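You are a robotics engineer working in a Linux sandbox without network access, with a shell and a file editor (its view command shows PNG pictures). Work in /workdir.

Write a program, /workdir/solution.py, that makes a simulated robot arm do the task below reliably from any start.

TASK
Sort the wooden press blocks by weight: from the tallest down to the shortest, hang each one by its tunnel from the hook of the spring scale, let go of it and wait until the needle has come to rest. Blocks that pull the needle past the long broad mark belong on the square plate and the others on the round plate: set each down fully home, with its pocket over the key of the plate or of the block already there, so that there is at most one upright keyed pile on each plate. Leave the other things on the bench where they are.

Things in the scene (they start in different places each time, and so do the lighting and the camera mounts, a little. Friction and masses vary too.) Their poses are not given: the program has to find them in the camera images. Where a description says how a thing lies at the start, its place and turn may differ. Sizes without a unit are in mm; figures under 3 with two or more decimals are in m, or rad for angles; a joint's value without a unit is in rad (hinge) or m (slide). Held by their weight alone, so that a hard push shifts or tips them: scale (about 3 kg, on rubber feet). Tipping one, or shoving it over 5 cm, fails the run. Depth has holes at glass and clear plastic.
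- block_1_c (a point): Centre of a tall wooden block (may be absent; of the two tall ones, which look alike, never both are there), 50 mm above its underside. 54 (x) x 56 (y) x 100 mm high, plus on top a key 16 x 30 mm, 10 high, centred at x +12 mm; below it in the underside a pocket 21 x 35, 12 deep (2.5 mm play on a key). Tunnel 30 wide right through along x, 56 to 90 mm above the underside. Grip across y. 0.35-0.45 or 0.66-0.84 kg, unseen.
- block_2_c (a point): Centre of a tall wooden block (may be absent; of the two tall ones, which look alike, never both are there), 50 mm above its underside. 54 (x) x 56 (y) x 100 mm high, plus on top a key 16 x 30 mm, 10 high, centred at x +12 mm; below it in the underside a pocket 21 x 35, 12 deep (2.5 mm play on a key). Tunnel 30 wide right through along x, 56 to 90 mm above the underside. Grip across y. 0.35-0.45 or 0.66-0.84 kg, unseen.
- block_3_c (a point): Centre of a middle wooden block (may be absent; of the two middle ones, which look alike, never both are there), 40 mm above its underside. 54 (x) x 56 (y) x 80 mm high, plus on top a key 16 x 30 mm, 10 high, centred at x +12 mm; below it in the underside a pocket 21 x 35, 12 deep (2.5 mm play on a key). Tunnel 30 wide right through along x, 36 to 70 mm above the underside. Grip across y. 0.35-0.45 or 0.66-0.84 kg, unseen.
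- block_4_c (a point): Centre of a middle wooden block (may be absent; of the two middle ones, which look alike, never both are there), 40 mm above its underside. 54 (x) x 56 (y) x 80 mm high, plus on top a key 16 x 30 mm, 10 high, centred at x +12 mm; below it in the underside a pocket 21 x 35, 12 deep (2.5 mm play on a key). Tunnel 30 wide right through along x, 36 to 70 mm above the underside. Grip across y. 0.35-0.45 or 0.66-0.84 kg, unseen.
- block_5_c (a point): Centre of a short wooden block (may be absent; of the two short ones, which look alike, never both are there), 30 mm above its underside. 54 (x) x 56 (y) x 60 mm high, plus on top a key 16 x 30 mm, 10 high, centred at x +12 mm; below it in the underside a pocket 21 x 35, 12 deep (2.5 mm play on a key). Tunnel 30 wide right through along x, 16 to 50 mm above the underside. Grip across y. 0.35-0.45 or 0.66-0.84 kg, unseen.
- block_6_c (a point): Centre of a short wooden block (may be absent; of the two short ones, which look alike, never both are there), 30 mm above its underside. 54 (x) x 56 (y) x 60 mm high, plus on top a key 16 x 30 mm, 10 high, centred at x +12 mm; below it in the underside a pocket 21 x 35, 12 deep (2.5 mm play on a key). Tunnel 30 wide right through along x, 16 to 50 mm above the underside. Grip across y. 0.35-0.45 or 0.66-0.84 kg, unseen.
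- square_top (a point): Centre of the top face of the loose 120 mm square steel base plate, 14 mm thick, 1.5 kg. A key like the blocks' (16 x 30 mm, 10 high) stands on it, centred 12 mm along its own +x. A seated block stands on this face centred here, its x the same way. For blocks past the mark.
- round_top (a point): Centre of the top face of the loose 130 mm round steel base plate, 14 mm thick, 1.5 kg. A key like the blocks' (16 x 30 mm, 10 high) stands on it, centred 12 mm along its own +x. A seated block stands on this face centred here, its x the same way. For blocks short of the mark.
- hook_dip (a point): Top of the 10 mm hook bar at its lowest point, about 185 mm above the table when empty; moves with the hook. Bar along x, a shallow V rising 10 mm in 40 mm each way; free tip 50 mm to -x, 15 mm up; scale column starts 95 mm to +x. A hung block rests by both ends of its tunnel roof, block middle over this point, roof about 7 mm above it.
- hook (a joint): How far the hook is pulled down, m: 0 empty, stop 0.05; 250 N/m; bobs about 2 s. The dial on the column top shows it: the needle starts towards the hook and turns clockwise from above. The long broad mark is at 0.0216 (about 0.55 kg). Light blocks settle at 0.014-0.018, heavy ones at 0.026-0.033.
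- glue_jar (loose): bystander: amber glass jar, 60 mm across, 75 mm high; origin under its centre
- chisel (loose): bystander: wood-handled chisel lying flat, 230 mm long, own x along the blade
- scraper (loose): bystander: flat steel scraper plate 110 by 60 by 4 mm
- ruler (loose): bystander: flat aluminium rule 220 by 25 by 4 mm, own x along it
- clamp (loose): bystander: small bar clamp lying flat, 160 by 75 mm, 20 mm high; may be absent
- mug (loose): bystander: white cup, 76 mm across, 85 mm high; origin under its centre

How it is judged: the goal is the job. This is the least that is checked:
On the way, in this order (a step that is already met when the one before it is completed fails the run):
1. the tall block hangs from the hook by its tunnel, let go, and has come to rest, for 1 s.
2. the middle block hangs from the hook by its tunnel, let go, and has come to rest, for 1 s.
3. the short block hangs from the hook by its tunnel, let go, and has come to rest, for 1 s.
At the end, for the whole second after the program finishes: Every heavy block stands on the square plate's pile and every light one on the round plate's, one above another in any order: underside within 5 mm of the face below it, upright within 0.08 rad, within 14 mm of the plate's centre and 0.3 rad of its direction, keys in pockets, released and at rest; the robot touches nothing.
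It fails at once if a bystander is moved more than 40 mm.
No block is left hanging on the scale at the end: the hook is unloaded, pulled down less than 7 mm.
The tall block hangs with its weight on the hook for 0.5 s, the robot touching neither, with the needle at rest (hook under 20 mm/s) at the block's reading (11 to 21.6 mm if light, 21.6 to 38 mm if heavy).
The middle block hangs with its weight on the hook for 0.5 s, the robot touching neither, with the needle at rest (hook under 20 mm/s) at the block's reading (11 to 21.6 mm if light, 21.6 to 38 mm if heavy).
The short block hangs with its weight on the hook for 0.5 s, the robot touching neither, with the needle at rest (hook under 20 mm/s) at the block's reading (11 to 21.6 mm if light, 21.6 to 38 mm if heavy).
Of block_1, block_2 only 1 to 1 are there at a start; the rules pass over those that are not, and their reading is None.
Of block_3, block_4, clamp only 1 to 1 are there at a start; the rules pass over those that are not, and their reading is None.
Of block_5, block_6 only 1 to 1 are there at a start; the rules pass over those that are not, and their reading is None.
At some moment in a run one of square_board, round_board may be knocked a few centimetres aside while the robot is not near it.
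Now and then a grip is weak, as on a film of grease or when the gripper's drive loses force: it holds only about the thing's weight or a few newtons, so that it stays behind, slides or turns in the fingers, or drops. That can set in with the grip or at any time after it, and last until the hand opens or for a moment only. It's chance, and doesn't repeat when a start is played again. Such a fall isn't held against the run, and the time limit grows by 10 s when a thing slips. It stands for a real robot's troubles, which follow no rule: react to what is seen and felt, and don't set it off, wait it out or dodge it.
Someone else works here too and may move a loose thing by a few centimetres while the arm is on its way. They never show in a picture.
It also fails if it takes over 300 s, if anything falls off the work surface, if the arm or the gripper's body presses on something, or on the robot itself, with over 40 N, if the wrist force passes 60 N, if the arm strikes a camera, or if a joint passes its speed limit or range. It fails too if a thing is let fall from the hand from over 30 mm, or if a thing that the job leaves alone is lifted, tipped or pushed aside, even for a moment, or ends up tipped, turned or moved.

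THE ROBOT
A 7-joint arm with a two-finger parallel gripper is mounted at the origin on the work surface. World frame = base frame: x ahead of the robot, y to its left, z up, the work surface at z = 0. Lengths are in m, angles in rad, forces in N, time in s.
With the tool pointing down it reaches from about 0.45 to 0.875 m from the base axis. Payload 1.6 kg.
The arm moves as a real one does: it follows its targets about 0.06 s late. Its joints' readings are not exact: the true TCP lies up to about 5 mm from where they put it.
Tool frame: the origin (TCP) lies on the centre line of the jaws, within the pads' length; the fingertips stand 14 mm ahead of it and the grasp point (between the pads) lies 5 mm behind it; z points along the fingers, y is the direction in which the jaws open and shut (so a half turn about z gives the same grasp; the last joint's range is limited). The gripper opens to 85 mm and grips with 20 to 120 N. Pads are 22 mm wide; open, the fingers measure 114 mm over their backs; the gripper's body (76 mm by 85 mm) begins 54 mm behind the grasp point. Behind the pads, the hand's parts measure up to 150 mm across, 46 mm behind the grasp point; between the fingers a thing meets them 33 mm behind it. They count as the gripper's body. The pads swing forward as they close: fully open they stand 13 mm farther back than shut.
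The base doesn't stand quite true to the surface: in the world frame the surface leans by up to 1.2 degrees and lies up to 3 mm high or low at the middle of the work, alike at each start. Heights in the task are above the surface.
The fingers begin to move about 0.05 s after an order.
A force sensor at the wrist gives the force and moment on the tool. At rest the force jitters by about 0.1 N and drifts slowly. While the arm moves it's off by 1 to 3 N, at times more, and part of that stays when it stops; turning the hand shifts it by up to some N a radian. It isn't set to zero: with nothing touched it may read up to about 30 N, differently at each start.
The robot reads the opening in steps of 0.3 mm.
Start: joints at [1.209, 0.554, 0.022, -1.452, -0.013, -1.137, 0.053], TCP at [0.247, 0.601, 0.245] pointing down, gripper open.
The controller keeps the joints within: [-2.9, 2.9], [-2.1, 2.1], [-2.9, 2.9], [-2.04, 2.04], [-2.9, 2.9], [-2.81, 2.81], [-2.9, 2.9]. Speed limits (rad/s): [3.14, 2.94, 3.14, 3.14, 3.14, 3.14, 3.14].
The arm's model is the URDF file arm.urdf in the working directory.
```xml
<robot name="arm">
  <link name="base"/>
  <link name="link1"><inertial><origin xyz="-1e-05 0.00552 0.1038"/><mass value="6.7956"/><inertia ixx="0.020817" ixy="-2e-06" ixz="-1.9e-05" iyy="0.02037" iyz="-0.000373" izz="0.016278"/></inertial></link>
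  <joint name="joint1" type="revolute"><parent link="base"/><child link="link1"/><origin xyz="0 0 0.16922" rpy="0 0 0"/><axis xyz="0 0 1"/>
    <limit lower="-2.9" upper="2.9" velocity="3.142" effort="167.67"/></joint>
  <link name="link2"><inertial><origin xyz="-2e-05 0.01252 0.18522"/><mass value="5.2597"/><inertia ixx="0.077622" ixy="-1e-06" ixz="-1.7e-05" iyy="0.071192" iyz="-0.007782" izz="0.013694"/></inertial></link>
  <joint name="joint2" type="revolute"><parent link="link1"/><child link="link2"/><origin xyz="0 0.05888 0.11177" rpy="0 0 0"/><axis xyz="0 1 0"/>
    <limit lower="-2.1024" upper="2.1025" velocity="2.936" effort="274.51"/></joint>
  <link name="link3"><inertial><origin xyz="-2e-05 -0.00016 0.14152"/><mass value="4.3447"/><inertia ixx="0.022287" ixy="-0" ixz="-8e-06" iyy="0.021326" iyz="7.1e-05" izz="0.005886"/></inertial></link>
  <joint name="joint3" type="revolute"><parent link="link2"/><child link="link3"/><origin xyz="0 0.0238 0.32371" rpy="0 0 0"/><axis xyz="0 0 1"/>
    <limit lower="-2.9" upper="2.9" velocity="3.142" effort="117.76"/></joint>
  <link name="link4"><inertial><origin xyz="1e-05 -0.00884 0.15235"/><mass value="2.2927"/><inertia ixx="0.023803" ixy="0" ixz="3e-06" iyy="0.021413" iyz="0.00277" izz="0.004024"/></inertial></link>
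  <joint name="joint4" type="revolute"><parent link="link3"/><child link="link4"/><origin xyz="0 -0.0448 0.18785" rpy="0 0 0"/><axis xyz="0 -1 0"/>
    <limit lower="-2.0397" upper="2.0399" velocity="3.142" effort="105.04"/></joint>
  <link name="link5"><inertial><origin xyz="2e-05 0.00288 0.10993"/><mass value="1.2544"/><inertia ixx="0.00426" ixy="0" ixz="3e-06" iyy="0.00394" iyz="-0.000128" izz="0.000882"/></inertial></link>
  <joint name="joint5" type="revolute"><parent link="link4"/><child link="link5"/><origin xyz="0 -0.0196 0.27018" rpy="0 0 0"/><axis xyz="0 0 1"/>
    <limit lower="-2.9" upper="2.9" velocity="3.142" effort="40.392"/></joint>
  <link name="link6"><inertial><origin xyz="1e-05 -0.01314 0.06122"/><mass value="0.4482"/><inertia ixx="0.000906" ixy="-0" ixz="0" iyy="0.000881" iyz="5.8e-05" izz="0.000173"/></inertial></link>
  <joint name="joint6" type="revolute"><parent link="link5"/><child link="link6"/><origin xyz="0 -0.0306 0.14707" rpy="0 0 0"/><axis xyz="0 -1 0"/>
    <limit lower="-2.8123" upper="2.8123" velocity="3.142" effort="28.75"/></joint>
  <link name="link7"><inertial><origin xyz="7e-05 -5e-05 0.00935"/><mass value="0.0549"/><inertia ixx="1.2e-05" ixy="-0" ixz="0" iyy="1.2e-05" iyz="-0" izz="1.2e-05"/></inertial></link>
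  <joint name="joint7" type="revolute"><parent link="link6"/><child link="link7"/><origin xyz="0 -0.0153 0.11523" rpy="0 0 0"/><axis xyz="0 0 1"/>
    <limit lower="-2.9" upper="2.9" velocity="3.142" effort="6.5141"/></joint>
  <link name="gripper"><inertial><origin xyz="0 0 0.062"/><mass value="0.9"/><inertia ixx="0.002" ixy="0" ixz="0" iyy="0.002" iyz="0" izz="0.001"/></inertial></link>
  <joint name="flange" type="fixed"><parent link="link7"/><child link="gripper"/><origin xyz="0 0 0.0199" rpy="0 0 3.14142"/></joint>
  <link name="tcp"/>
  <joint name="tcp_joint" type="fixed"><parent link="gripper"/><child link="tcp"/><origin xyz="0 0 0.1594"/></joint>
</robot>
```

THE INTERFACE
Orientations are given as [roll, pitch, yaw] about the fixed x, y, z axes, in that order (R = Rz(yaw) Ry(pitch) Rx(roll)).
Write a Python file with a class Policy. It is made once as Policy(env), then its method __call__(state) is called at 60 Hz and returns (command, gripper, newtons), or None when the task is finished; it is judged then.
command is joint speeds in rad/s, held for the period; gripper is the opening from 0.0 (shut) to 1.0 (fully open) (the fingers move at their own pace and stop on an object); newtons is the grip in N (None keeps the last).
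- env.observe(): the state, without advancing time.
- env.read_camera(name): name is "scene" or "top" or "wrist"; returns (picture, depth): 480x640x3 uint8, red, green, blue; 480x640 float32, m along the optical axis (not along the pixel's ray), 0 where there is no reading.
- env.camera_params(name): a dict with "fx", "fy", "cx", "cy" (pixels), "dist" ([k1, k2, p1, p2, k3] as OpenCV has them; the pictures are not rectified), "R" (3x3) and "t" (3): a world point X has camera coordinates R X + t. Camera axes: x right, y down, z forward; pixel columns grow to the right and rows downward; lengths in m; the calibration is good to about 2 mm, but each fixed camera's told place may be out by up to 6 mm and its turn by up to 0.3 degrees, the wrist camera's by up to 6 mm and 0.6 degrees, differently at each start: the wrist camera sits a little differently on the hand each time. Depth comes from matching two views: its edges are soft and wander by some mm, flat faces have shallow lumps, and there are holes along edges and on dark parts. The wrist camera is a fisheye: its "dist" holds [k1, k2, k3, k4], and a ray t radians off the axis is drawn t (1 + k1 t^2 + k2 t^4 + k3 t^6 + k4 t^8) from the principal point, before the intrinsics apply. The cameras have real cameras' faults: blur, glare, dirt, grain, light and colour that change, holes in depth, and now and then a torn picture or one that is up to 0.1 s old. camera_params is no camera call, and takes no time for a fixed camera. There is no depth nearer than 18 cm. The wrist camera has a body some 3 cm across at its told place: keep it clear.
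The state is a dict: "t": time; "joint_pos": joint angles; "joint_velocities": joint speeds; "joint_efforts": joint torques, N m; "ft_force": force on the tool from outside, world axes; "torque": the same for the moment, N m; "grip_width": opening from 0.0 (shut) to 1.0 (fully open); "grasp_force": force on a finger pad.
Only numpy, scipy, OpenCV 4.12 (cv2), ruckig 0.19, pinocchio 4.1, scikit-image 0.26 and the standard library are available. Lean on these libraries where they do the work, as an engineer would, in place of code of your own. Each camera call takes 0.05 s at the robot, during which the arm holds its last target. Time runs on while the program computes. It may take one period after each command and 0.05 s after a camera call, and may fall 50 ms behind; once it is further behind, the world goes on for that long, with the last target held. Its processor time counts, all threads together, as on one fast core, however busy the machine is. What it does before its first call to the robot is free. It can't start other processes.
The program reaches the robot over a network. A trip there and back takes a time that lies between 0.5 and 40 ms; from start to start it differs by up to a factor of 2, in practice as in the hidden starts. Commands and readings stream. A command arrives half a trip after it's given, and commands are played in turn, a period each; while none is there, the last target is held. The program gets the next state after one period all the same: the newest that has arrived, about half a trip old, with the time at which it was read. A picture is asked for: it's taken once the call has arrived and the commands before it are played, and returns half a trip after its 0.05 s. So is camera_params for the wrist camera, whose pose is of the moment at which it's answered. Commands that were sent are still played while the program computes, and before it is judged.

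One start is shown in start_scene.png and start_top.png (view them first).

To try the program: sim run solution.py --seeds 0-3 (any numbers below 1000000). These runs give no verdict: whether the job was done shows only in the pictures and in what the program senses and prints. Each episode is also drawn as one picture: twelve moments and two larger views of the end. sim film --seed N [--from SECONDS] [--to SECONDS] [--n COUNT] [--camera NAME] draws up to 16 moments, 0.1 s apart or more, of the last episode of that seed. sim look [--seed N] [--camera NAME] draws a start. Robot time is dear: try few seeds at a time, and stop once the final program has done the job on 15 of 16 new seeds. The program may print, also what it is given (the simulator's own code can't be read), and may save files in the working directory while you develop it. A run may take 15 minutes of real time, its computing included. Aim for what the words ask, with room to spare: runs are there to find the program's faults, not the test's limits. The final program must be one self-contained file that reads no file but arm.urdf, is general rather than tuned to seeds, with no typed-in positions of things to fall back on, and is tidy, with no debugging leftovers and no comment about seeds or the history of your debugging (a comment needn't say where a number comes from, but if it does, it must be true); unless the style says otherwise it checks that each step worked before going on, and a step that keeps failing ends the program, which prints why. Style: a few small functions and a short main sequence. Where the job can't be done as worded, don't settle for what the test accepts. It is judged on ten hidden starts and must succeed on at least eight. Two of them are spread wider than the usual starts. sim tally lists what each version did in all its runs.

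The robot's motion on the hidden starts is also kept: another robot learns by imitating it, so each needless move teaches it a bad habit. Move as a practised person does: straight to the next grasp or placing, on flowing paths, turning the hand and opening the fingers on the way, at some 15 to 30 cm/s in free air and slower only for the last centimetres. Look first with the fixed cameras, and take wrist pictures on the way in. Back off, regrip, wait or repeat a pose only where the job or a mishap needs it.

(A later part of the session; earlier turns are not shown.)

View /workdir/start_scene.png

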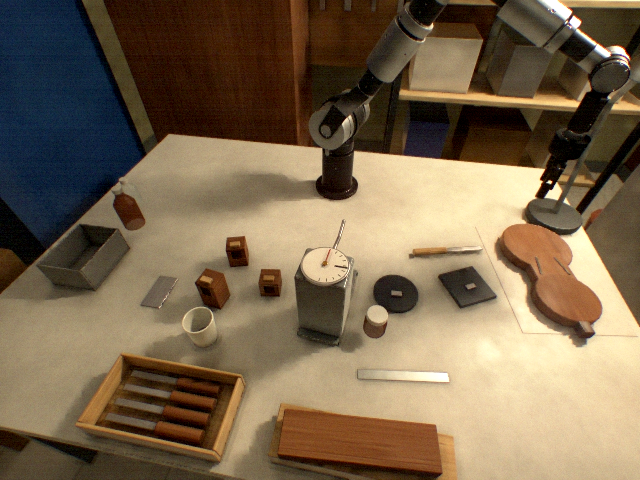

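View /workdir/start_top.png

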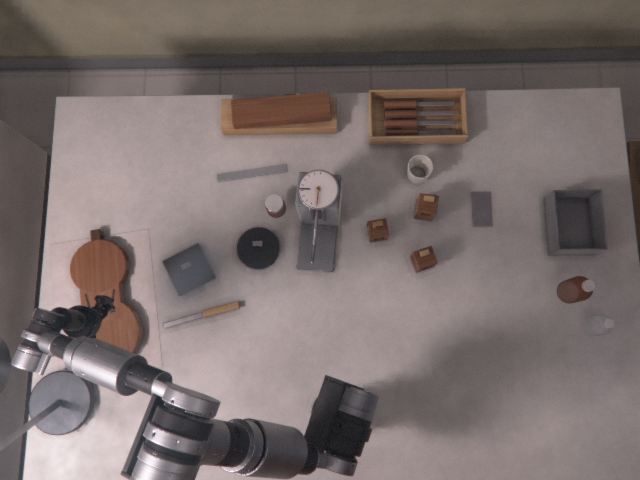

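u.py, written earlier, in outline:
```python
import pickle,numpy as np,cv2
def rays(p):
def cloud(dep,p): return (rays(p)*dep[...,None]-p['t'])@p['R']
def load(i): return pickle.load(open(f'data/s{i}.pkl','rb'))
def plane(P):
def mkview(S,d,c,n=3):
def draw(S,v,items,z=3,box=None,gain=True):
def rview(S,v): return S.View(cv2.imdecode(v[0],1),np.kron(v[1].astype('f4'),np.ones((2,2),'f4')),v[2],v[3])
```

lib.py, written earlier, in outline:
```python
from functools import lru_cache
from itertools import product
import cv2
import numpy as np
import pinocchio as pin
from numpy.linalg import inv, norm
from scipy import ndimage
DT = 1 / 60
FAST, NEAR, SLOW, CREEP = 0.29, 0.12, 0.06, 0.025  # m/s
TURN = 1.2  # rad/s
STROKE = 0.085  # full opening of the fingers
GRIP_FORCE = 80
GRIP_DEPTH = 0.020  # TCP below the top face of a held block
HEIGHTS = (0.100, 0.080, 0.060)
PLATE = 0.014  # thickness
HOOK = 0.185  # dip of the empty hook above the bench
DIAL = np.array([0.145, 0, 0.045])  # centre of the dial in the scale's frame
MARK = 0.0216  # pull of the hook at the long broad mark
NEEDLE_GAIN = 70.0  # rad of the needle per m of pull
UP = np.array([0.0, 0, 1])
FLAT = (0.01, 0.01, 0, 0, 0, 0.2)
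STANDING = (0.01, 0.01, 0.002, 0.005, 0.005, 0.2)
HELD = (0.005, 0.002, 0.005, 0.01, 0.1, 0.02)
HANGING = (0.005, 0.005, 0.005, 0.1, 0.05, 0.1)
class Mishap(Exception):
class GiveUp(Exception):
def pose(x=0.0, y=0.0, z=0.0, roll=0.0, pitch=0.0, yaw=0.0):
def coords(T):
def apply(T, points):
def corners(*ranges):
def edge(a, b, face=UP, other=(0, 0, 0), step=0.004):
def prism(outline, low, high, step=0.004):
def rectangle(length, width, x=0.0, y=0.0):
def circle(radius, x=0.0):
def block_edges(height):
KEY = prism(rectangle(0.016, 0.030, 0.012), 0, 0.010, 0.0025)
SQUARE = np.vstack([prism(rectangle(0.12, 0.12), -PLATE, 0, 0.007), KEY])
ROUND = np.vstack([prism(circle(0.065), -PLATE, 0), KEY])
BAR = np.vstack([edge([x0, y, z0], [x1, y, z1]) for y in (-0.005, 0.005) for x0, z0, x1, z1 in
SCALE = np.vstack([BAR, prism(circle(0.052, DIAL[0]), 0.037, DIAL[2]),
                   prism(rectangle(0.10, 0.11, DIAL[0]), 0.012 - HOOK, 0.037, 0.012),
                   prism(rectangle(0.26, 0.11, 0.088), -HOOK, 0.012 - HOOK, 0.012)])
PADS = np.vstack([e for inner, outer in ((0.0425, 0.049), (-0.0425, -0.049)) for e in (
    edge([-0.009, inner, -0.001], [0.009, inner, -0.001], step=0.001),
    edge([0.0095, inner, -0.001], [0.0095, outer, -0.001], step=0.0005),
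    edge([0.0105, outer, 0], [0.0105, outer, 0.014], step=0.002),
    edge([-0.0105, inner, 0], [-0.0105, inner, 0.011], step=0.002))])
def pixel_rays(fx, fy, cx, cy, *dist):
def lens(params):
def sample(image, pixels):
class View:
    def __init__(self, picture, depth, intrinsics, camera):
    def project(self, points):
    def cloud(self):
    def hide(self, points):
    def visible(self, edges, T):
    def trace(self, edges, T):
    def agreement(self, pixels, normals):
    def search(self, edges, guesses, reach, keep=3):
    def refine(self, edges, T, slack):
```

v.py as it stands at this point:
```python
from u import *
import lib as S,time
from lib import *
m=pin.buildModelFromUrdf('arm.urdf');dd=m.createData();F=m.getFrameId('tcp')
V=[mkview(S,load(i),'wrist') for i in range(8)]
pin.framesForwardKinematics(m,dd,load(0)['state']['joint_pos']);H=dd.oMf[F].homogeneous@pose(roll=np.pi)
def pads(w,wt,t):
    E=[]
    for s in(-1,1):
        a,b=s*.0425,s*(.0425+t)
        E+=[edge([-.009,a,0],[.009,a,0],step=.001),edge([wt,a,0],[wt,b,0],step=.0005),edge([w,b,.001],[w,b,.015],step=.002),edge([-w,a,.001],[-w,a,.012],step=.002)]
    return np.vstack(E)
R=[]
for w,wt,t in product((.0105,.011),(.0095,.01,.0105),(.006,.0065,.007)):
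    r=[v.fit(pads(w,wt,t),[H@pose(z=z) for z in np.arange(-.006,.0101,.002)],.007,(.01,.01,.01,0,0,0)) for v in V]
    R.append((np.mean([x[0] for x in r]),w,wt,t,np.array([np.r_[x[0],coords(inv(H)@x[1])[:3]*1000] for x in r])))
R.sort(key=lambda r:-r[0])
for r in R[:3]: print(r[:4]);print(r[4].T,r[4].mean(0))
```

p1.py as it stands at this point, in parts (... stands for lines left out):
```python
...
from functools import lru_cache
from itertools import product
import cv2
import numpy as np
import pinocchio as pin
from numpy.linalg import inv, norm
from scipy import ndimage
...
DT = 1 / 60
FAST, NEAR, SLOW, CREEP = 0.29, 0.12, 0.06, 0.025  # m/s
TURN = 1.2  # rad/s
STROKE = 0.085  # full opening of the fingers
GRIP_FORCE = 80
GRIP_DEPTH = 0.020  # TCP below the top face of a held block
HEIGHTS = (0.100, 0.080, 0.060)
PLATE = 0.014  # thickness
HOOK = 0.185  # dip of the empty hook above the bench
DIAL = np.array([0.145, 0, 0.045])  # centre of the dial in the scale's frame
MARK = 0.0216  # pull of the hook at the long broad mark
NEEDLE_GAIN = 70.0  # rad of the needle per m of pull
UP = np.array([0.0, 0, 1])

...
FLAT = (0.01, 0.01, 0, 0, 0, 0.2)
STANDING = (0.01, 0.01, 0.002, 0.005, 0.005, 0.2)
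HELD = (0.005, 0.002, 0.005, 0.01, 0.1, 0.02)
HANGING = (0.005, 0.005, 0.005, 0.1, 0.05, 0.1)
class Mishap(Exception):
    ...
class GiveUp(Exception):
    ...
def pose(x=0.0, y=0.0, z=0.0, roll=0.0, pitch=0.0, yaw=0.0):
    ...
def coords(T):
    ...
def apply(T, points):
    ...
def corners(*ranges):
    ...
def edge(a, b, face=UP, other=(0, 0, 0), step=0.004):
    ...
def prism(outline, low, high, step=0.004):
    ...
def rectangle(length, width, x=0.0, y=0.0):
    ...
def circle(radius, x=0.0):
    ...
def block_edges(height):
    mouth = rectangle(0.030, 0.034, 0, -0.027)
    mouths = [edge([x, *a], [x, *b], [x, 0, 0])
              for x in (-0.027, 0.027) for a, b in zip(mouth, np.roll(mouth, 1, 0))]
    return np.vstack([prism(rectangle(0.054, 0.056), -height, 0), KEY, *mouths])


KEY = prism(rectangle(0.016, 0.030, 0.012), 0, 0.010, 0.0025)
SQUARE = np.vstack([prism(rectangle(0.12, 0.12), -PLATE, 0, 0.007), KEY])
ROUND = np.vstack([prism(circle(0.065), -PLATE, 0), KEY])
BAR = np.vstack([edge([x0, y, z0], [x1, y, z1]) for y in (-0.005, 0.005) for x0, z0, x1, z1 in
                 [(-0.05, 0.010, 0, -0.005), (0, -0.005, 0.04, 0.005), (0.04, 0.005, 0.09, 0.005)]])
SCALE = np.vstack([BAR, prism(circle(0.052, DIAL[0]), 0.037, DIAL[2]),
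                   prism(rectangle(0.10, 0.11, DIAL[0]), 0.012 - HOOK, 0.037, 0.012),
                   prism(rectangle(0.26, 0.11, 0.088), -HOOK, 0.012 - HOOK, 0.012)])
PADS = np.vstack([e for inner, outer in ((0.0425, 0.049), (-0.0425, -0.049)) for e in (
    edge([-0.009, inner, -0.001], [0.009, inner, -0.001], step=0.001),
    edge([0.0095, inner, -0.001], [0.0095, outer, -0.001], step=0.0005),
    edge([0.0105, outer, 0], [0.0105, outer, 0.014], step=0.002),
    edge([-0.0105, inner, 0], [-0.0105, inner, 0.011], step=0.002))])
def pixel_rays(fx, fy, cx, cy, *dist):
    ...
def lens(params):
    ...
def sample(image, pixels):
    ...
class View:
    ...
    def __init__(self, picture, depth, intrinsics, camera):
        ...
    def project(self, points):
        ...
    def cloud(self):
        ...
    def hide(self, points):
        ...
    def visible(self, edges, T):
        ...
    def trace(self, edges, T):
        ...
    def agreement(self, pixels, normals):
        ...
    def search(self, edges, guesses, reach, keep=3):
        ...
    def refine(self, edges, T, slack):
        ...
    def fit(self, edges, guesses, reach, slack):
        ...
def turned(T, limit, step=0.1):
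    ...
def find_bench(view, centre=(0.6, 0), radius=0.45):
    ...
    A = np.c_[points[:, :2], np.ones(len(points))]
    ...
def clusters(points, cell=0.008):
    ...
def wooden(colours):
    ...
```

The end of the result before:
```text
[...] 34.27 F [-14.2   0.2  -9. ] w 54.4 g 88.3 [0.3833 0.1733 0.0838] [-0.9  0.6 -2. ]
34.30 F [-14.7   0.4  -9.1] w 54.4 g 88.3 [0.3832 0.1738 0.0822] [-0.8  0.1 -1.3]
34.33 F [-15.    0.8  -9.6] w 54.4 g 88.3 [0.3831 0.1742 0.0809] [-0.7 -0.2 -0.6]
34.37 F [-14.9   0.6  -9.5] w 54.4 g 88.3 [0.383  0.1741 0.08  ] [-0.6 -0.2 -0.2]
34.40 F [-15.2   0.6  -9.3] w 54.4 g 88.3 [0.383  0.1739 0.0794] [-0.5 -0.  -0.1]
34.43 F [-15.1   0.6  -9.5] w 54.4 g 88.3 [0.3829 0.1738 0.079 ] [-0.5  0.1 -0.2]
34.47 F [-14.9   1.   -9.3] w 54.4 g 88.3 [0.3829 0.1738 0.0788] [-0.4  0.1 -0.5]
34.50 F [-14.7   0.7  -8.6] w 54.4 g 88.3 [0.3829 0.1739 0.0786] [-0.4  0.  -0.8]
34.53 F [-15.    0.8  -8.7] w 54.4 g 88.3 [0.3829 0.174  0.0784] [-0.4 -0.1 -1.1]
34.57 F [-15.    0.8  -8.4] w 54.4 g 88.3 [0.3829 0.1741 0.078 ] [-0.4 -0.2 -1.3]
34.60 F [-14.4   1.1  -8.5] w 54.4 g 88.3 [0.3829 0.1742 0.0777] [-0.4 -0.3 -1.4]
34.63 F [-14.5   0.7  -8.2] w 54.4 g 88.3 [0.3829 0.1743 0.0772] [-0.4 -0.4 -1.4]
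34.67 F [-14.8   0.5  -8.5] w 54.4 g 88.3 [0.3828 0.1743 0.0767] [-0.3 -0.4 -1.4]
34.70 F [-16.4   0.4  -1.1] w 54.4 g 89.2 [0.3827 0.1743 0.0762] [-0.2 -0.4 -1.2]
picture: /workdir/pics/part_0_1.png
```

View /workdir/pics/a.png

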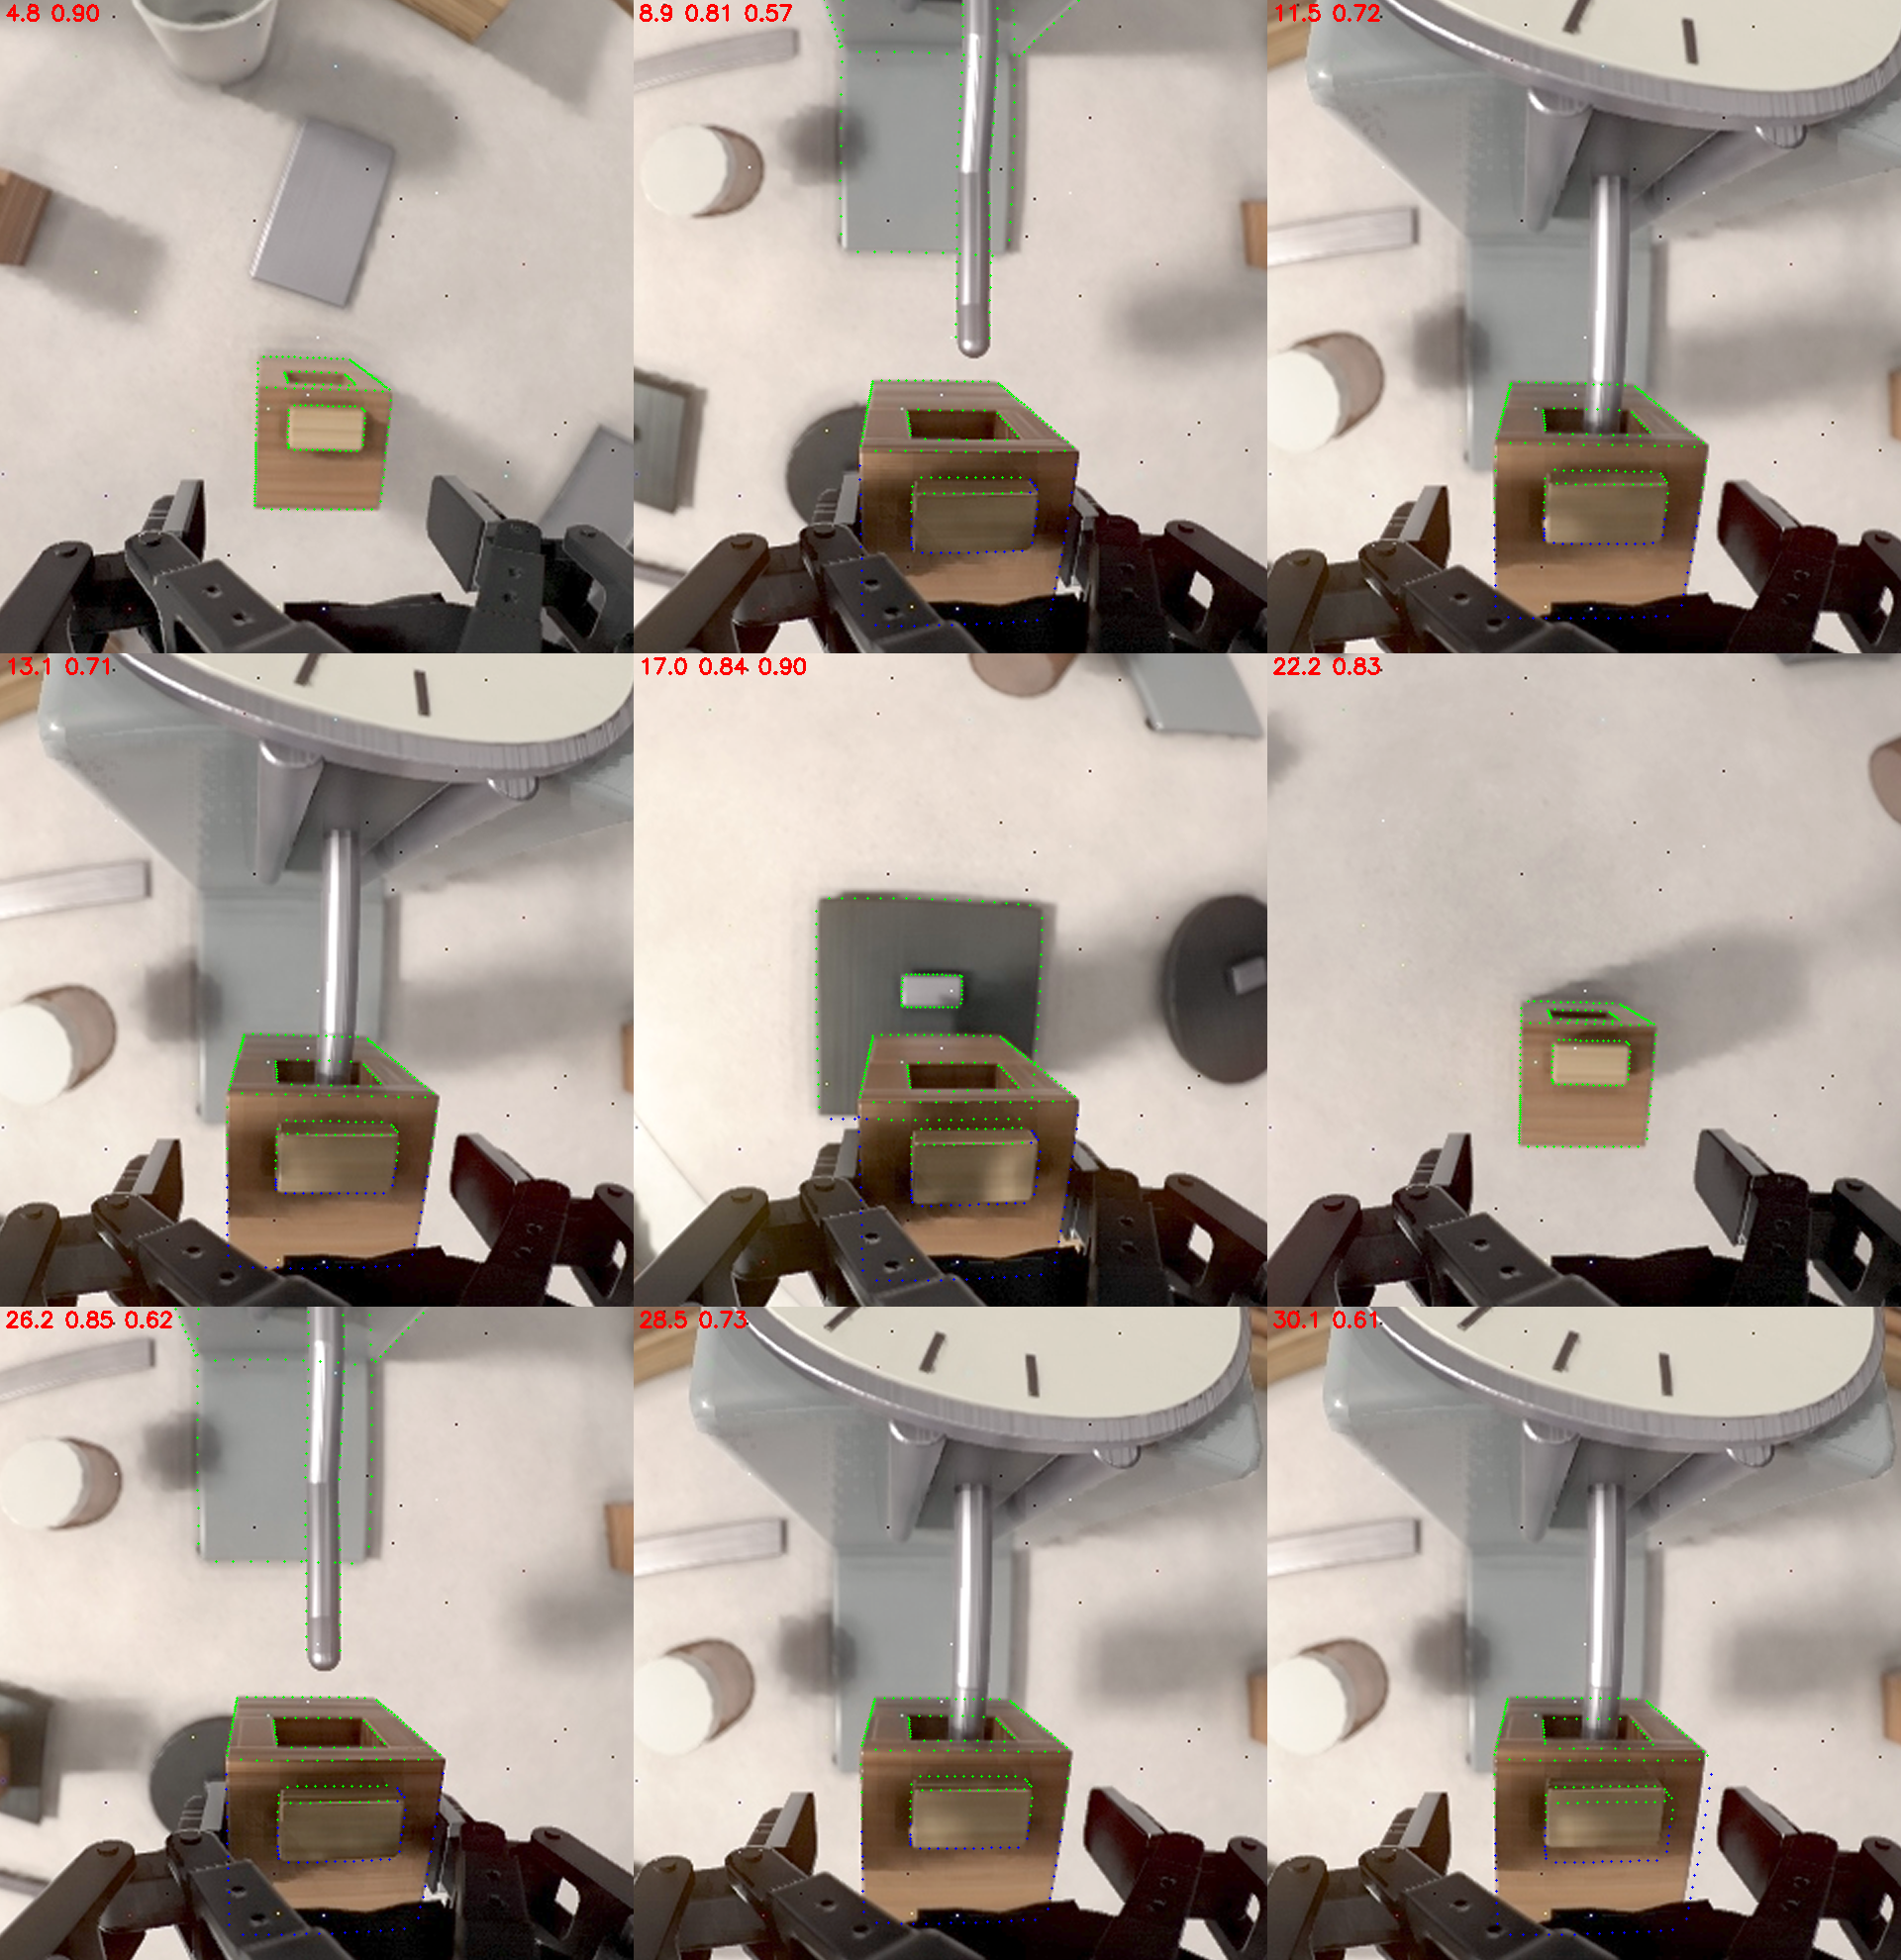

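```bash
cd /workdir; cat > v.py <<'E'
from u import *
import lib as S
from lib import *
ims=[]
for sd,t in((4,33.6),(3,33.2),(3,47.6)):
    R=run(sd)
    for n,v in enumerate(R['views']):
        if abs(v[4]-t)<.2:
            f=[x for x in R['fits'] if x[0]==n];V=rview(S,v)
            ims.append(np.vstack([draw(S,V,it,4,(250,140,410,340)) for it in([],[(x[1],x[5][1]) for x in (f[0],f[-1])])]))
cv2.imwrite('pics/a.png',np.hstack(ims))
E
python3 v.py; grep -e hanging -e needle out.txt | tail -32
```

View /workdir/pics/a.png

View /workdir/pics/part_0_1.png

```text
    43.95 needle 0.2664 mark 1.52
    43.95 hanging 0.0166 0.8098 [-0.      0.0001 -0.0029 -0.0206  0.0014 -0.0017]
    44.22 needle 0.2689 mark 1.52
    44.22 hanging 0.0166 0.8116 [-0.0001  0.0001 -0.003  -0.0206  0.0013 -0.0018]
    11.51 needle 0.2969 mark 1.52
    11.51 hanging 0.0246 0.7241 [ 0.0009  0.0001 -0.0107 -0.0197  0.022  -0.0113]
    11.78 needle 0.2871 mark 1.52
    11.78 hanging 0.0254 0.5179 [-0.0002 -0.0001 -0.0078 -0.0214 -0.0013  0.0009]
    12.04 needle 0.3044 mark 1.52
    12.04 hanging 0.0263 0.7277 [ 0.0009  0.0001 -0.0131 -0.0222  0.0233 -0.0097]
    12.31 needle 0.3147 mark 1.52
    12.31 hanging 0.0263 0.7158 [ 0.0009  0.0002 -0.0125 -0.0232  0.0218 -0.0102]
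    12.57 needle 0.3152 mark 1.52
    12.57 hanging 0.026 0.7101 [ 0.0009  0.0002 -0.0123 -0.0238  0.0218 -0.01  ]
    12.84 needle 0.3168 mark 1.52
    12.84 hanging 0.026 0.7131 [ 0.0009  0.0001 -0.0124 -0.0233  0.0218 -0.01  ]
    13.12 needle 0.3152 mark 1.52
    13.12 hanging 0.026 0.7074 [ 0.0009  0.0001 -0.0125 -0.023   0.0217 -0.0104]
    28.53 needle 0.2822 mark 1.5
    28.53 hanging 0.0166 0.7324 [ 0.0007  0.     -0.0019 -0.0195  0.0264 -0.0026]
    28.80 needle 0.2957 mark 1.5
    28.80 hanging 0.016 0.7544 [ 0.0007  0.0001 -0.0019 -0.0227  0.026   0.0002]
    29.07 needle 0.3042 mark 1.52
    29.07 hanging 0.016 0.6084 [-0.0001 -0.0001  0.0034 -0.0147  0.0017  0.001 ]
    29.34 needle 0.3016 mark 1.52
    29.34 hanging 0.016 0.6115 [-0.     -0.0001  0.0035 -0.0138  0.0017  0.0011]
    29.61 needle 0.3012 mark 1.52
    29.61 hanging 0.016 0.6034 [ 0.     -0.0001  0.0034 -0.0138  0.002   0.0001]
    29.88 needle 0.3078 mark 1.52
    29.88 hanging 0.016 0.6117 [-0.     -0.0001  0.0034 -0.014   0.0017  0.0005]
    30.14 needle 0.3076 mark 1.52
    30.14 hanging 0.016 0.6096 [ 0.     -0.0001  0.0034 -0.0143  0.0022 -0.0003]
```

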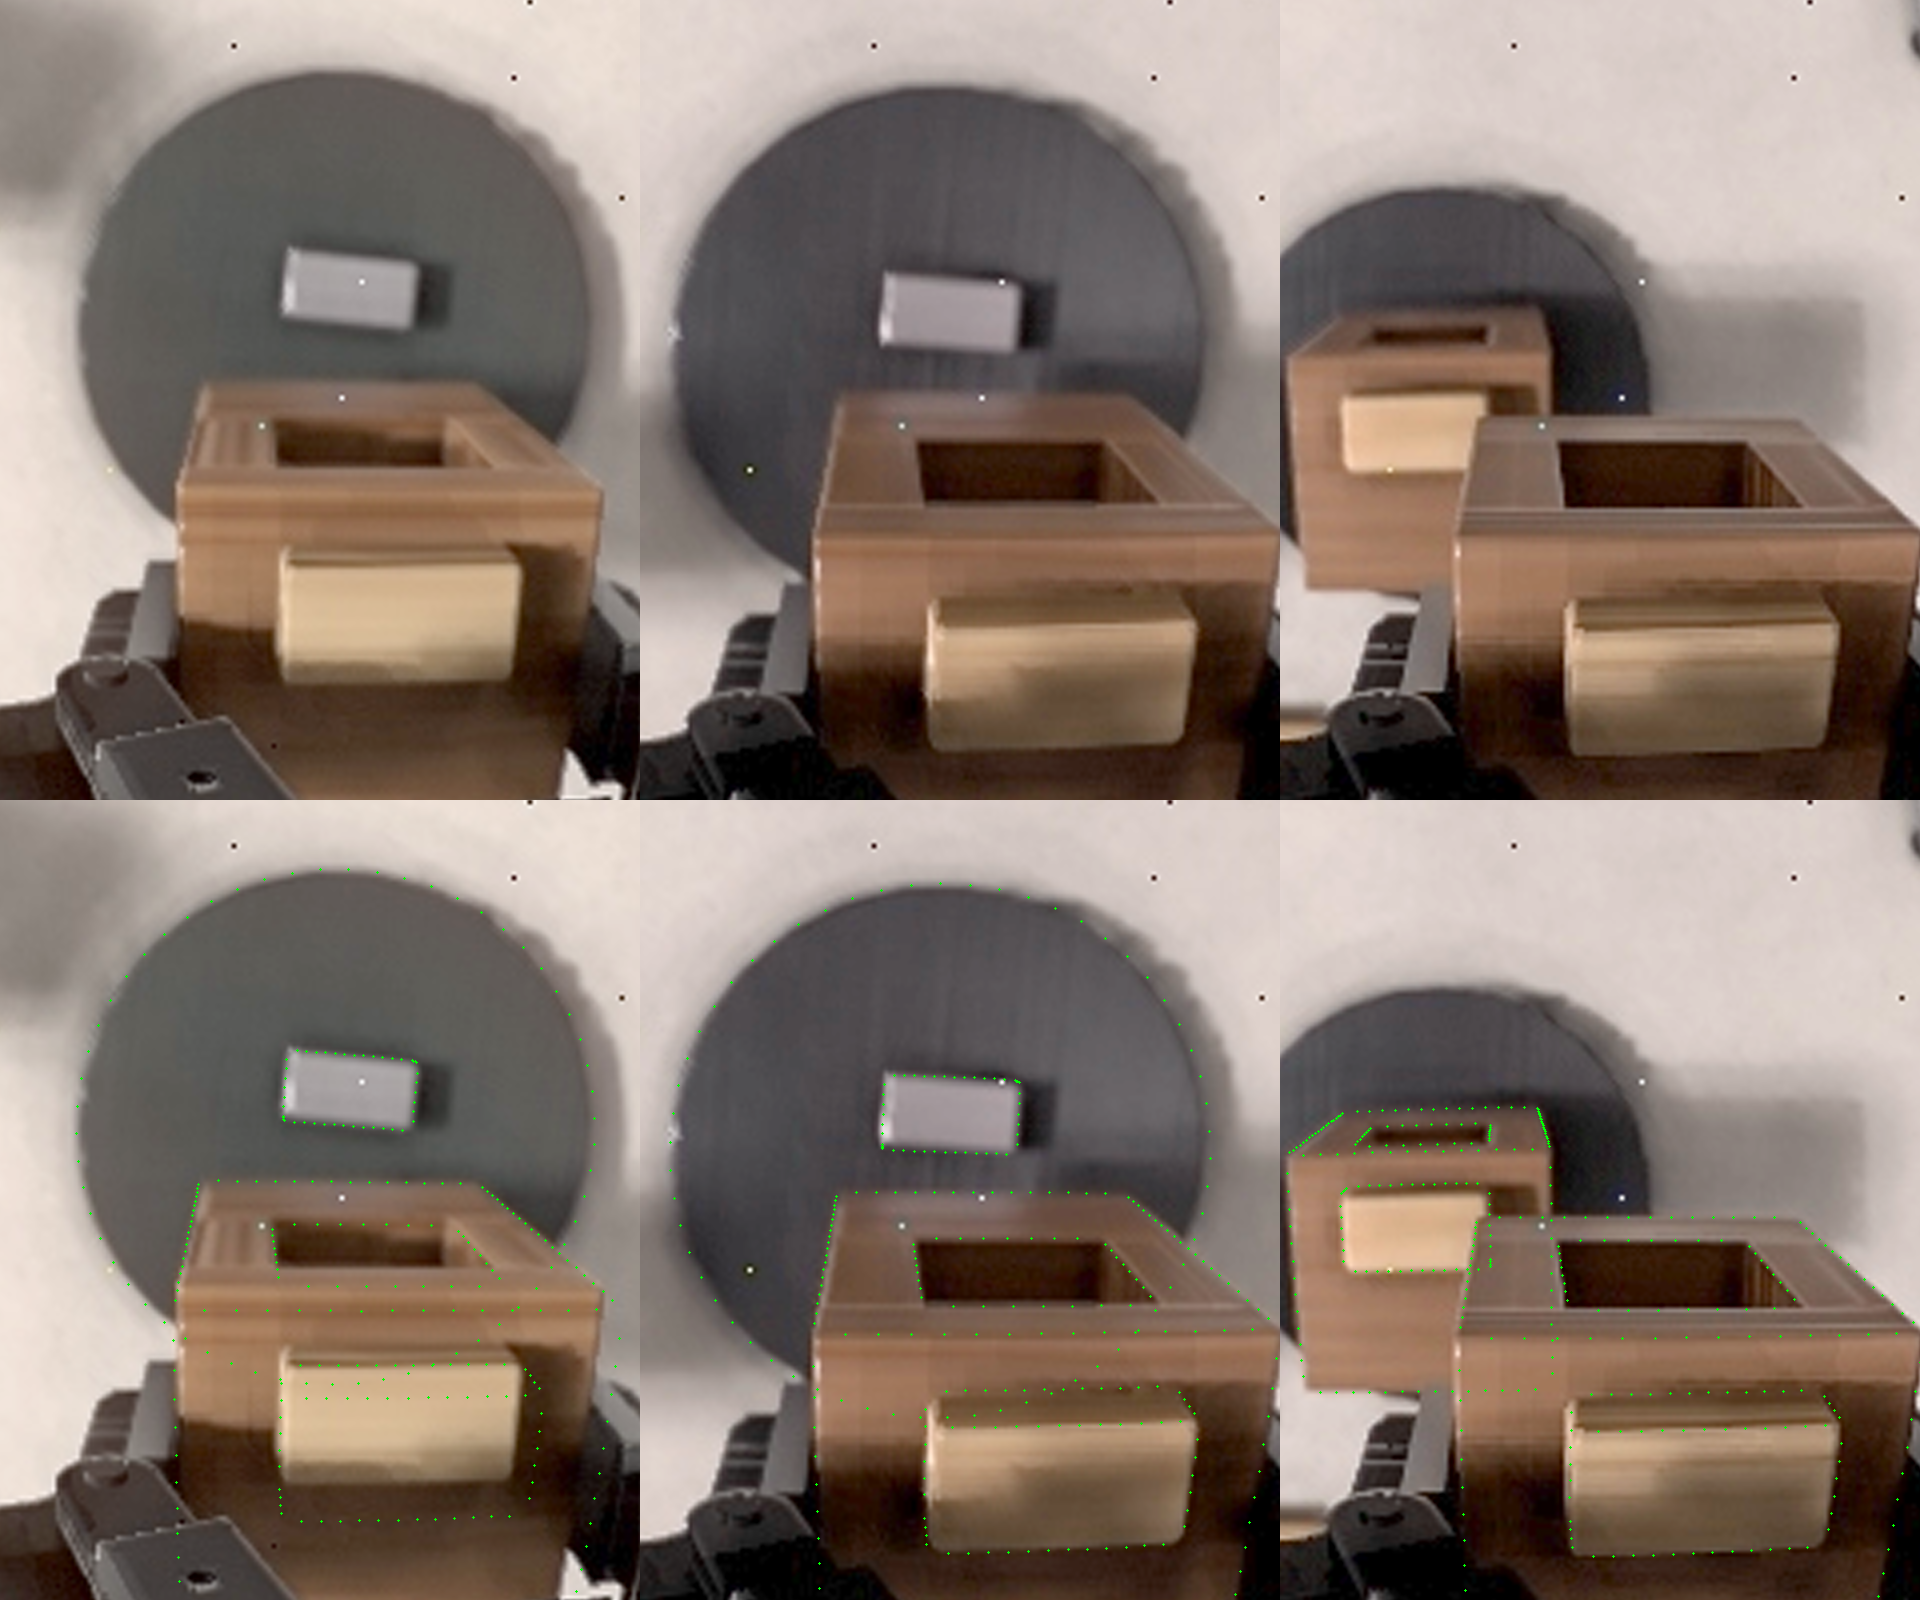

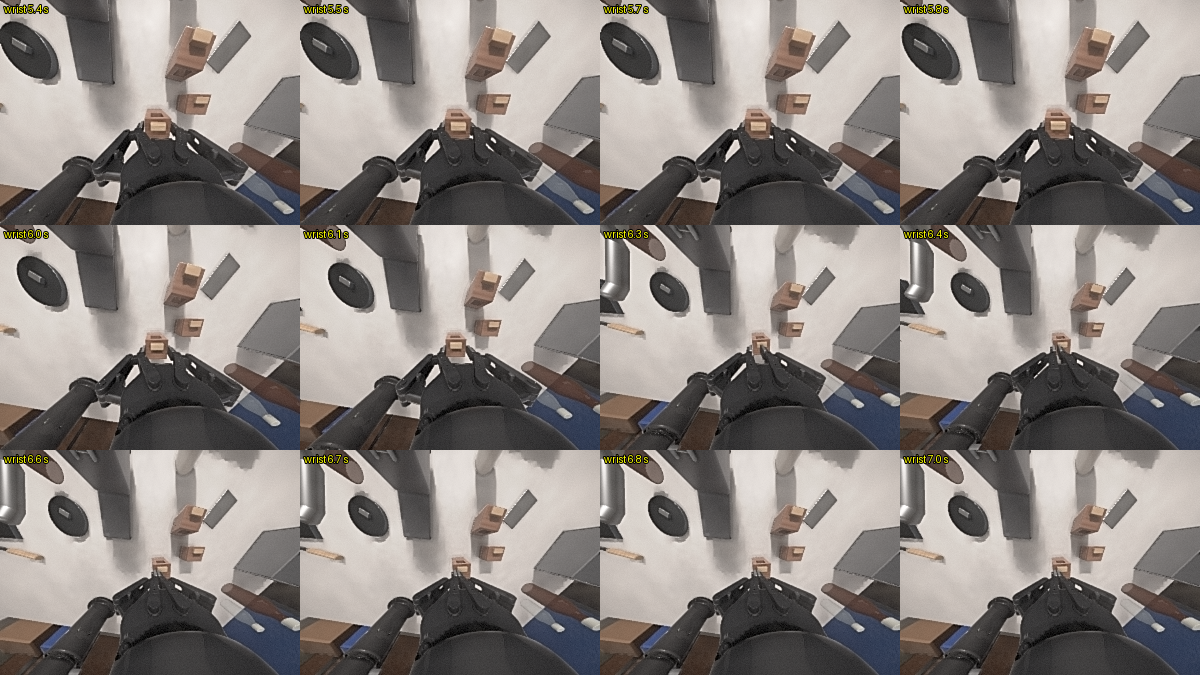

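```bash
cd /workdir; python3 - <<'E'
s=open('p1.py').read()
s=s.replace("prism(rectangle(0.054, 0.056), -height, 0)","prism(rectangle(0.054 - BEVEL, 0.056 - BEVEL), -height, 0)")
s=s.replace("rectangle(0.016, 0.030, 0.012)","rectangle(0.016 - BEVEL, 0.030 - BEVEL, 0.012)").replace("rectangle(0.12, 0.12)","rectangle(0.12 - BEVEL, 0.12 - BEVEL)").replace("circle(0.065)","circle((0.13 - BEVEL) / 2)")
s=s.replace("PLATE = 0.014","BEVEL = 0.0005  # rounded edges make things look this much smaller\nPLATE = 0.014")
open('p1.py','w').write(s)
E
cat p1.py p2.py p3.py > lib.py
cat > v.py <<'E'
from u import *
import lib as S
from lib import *
S.note=print
for sd in(3,4):
    R=run(sd);L=np.array(R['log']);g=L[(L[:,18]<55.2),19];print('grasp',np.sort(g)[:8])
    for f in R['fits']:
        if f[4] in(HELD,HANGING) and (f[4]==HELD or f[0]%7==0):
            v=R['views'][f[0]];V=rview(S,v);r=L[np.searchsorted(L[:,0],v[4])];H=pose(*r[20:26]);gap=r[18]/2000
            for x,y, z in ((.011,(gap, gap + 0.012), -0.008), (.011,(-gap, -gap - 0.012), -0.008), (0.0,(-0.07, 0.07), 0.035)):
                V.hide(apply(H, corners((-0.03, x), y, (z, 0.07))))
            out=''
            sm = cv2.GaussianBlur(cv2.sqrt(cv2.medianBlur(V.picture.astype('u1'), 3).astype("f4") + 8), (5, 5), 0.8);E=(cv2.Sobel(sm,-1,1,0)**2+cv2.Sobel(sm,-1,0,1)**2).sum(2)
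            n0=V.noise
            for nz in(n0,n0+4,n0+12):
                V.noise=nz;V.grain=V.tensor/(E+nz)[...,None]
                fs=[V.refine(f[1],T,f[4]) for T in V.search(f[1],[H@pose(pitch=p)@pose(z=z) for p in(-.05,0,.05) for z in np.arange(.008,.03,.002)],.004,33)]
                b=best(fs);c=coords(inv(H)@b[1]);o=best([x for x in fs if norm((x[1]-b[1])[:3,3])>.002])[0]
                out+=' | %.2f %.2f top3 %.1f %s'%(b[0],o,1000*norm((best(fs[:3])[1]-b[1])[:3,3]),(c[[0,2,4]]*1000).round(1))
            print(sd,'%.1f %.1f'%(v[4],n0),out)
for i in range(8):
    d=load(i);t=mkview(S,d,'top');s=mkview(S,d,'scene');B=find_bench(t);T=find_scale(t,B)[1];sc,T=s.fit(SCALE,[find_bench(s)@inv(B)@T],.03,FLAT);print(t.noise,s.noise,sc,needle_pull(s,T))
E
python3 v.py
```

```text
grasp [82.5193 82.7513 83.0204 84.023  84.9333 84.9391 84.941  84.9439]
3 8.4 3.3  | 0.87 0.86 top3 0.6 [-0.6 17.8  3.5] | 0.82 0.81 top3 0.7 [-0.6 17.8  3.7] | 0.76 0.75 top3 0.7 [-0.6 17.8  3.7]
3 11.3 3.9  | 0.73 0.49 top3 0.2 [-0.4 12.7 21.7] | 0.68 0.46 top3 0.0 [-0.5 12.6 20.6] | 0.61 0.41 top3 0.2 [-0.5 12.5 19.4]
3 17.2 2.5  | 0.77 0.75 top3 1.9 [ 0.1 18.6 -0.9] | 0.69 0.67 top3 2.0 [ 0.2 18.9 -0.6] | 0.60 0.60 top3 2.6 [ 0.1 18.6 -2.1]
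3 25.7 3.1  | 0.92 0.91 top3 1.5 [-0.9 17.7 -0.9] | 0.87 0.87 top3 2.0 [-0.9 17.7 -1. ] | 0.82 0.81 top3 1.3 [-0.8 18.  -0.1]
3 28.6 3.6  | 0.76 0.57 top3 0.3 [-1.  14.5  5.5] | 0.72 0.53 top3 0.3 [-0.9 14.5  5.7] | 0.66 0.49 top3 0.3 [-0.9 14.6  6. ]
3 33.2 3.1  | 0.81 0.79 top3 0.4 [ 0.1 18.  -4.3] | 0.74 0.71 top3 0.3 [ 0.2 18.2 -3.5] | 0.64 0.63 top3 0.4 [ 0.3 18.3 -3.1]
3 40.2 2.9  | 0.92 0.76 top3 0.1 [-1.2 18.6 -0.2] | 0.88 0.87 top3 0.6 [-1.3 18.1 -2. ] | 0.82 0.82 top3 0.6 [-1.3 18.2 -1.8]
3 43.7 3.5  | 0.81 0.64 top3 0.1 [-1.4 13.3  0.5] | 0.77 0.59 top3 0.0 [-1.4 13.5  2. ] | 0.72 0.53 top3 0.1 [-1.3 13.6  2.6]
3 47.6 2.9  | 0.83 0.82 top3 0.8 [ -0.4  17.8 -11.2] | 0.77 0.76 top3 0.6 [ -0.3  17.9 -10.6] | 0.70 0.69 top3 0.6 [ -0.3  18.  -10.3]
grasp [81.8466 83.4211 83.4775 84.8015 84.817  84.8255 84.8258 84.8294]
4 8.9 3.6  | 0.81 0.79 top3 0.8 [-0.3 19.5  5.2] | 0.77 0.75 top3 1.3 [-0.3 20.   4.1] | 0.72 0.70 top3 1.1 [-0.3 19.8  5.1]
4 11.8 4.0  | 0.72 0.55 top3 0.2 [-0.1 12.8 28.9] | 0.67 0.55 top3 0.2 [-0.  12.8 29. ] | 0.61 0.45 top3 0.4 [-0.  12.9 29.4]
4 17.0 2.4  | 0.82 0.82 top3 0.2 [ 0.3 19.  16.5] | 0.76 0.76 top3 2.7 [ 1.1 21.7 19.9] | 0.68 0.67 top3 0.5 [ 0.5 19.6 16.9]
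4 26.2 3.6  | 0.85 0.84 top3 0.7 [-0.6 20.2  6.3] | 0.81 0.80 top3 0.6 [-0.6 20.2  5.9] | 0.75 0.75 top3 0.6 [-0.6 20.2  6. ]
4 29.3 3.7  | 0.75 0.64 top3 0.5 [-0.6 12.5 29.1] | 0.71 0.60 top3 0.5 [-0.5 12.6 29.2] | 0.65 0.53 top3 0.5 [-0.5 12.7 29.4]
4 33.6 3.1  | 0.75 0.74 top3 0.0 [ 0.3 11.7 15.4] | 0.68 0.68 top3 0.0 [ 0.2 11.6 14.9] | 0.59 0.59 top3 0.0 [ 0.2 11.5 14.1]
needle 0.21736531 mark 1.5400000000000018
1.8012728452682496 17.037393188476564 0.46772153042055936 -0.0011428571428571375
needle 0.20083283 mark 4.440892098500626e-16
1.5458260536193849 3.326846694946289 0.6186676797342279 6.3441315692866086e-18
needle 0.24853759 mark 1.5000000000000018
2.6551867485046388 4.0366779327392575 0.624809075363421 -0.0011428571428571375
needle 0.26547438 mark 1.5200000000000018
1.8708284854888917 4.968118286132812 0.6504461308292769 6.3441315692866086e-18
needle 0.3079085 mark 1.5200000000000018
1.6149036645889283 5.266378021240234 0.6147312965795464 -0.0002857142857142796
needle 0.20338865 mark 1.5600000000000018
1.2333320140838624 12.983364677429199 0.5820918717188762 -0.0008571428571428516
needle 0.17519207 mark 1.5800000000000018
3.613812065124512 9.589017486572265 0.5936269893442925 -0.0002857142857142796
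needle 0.2860451 mark 1.4800000000000018
1.7026769876480103 3.245918130874634 0.634579054083411 -0.0008571428571428516
```

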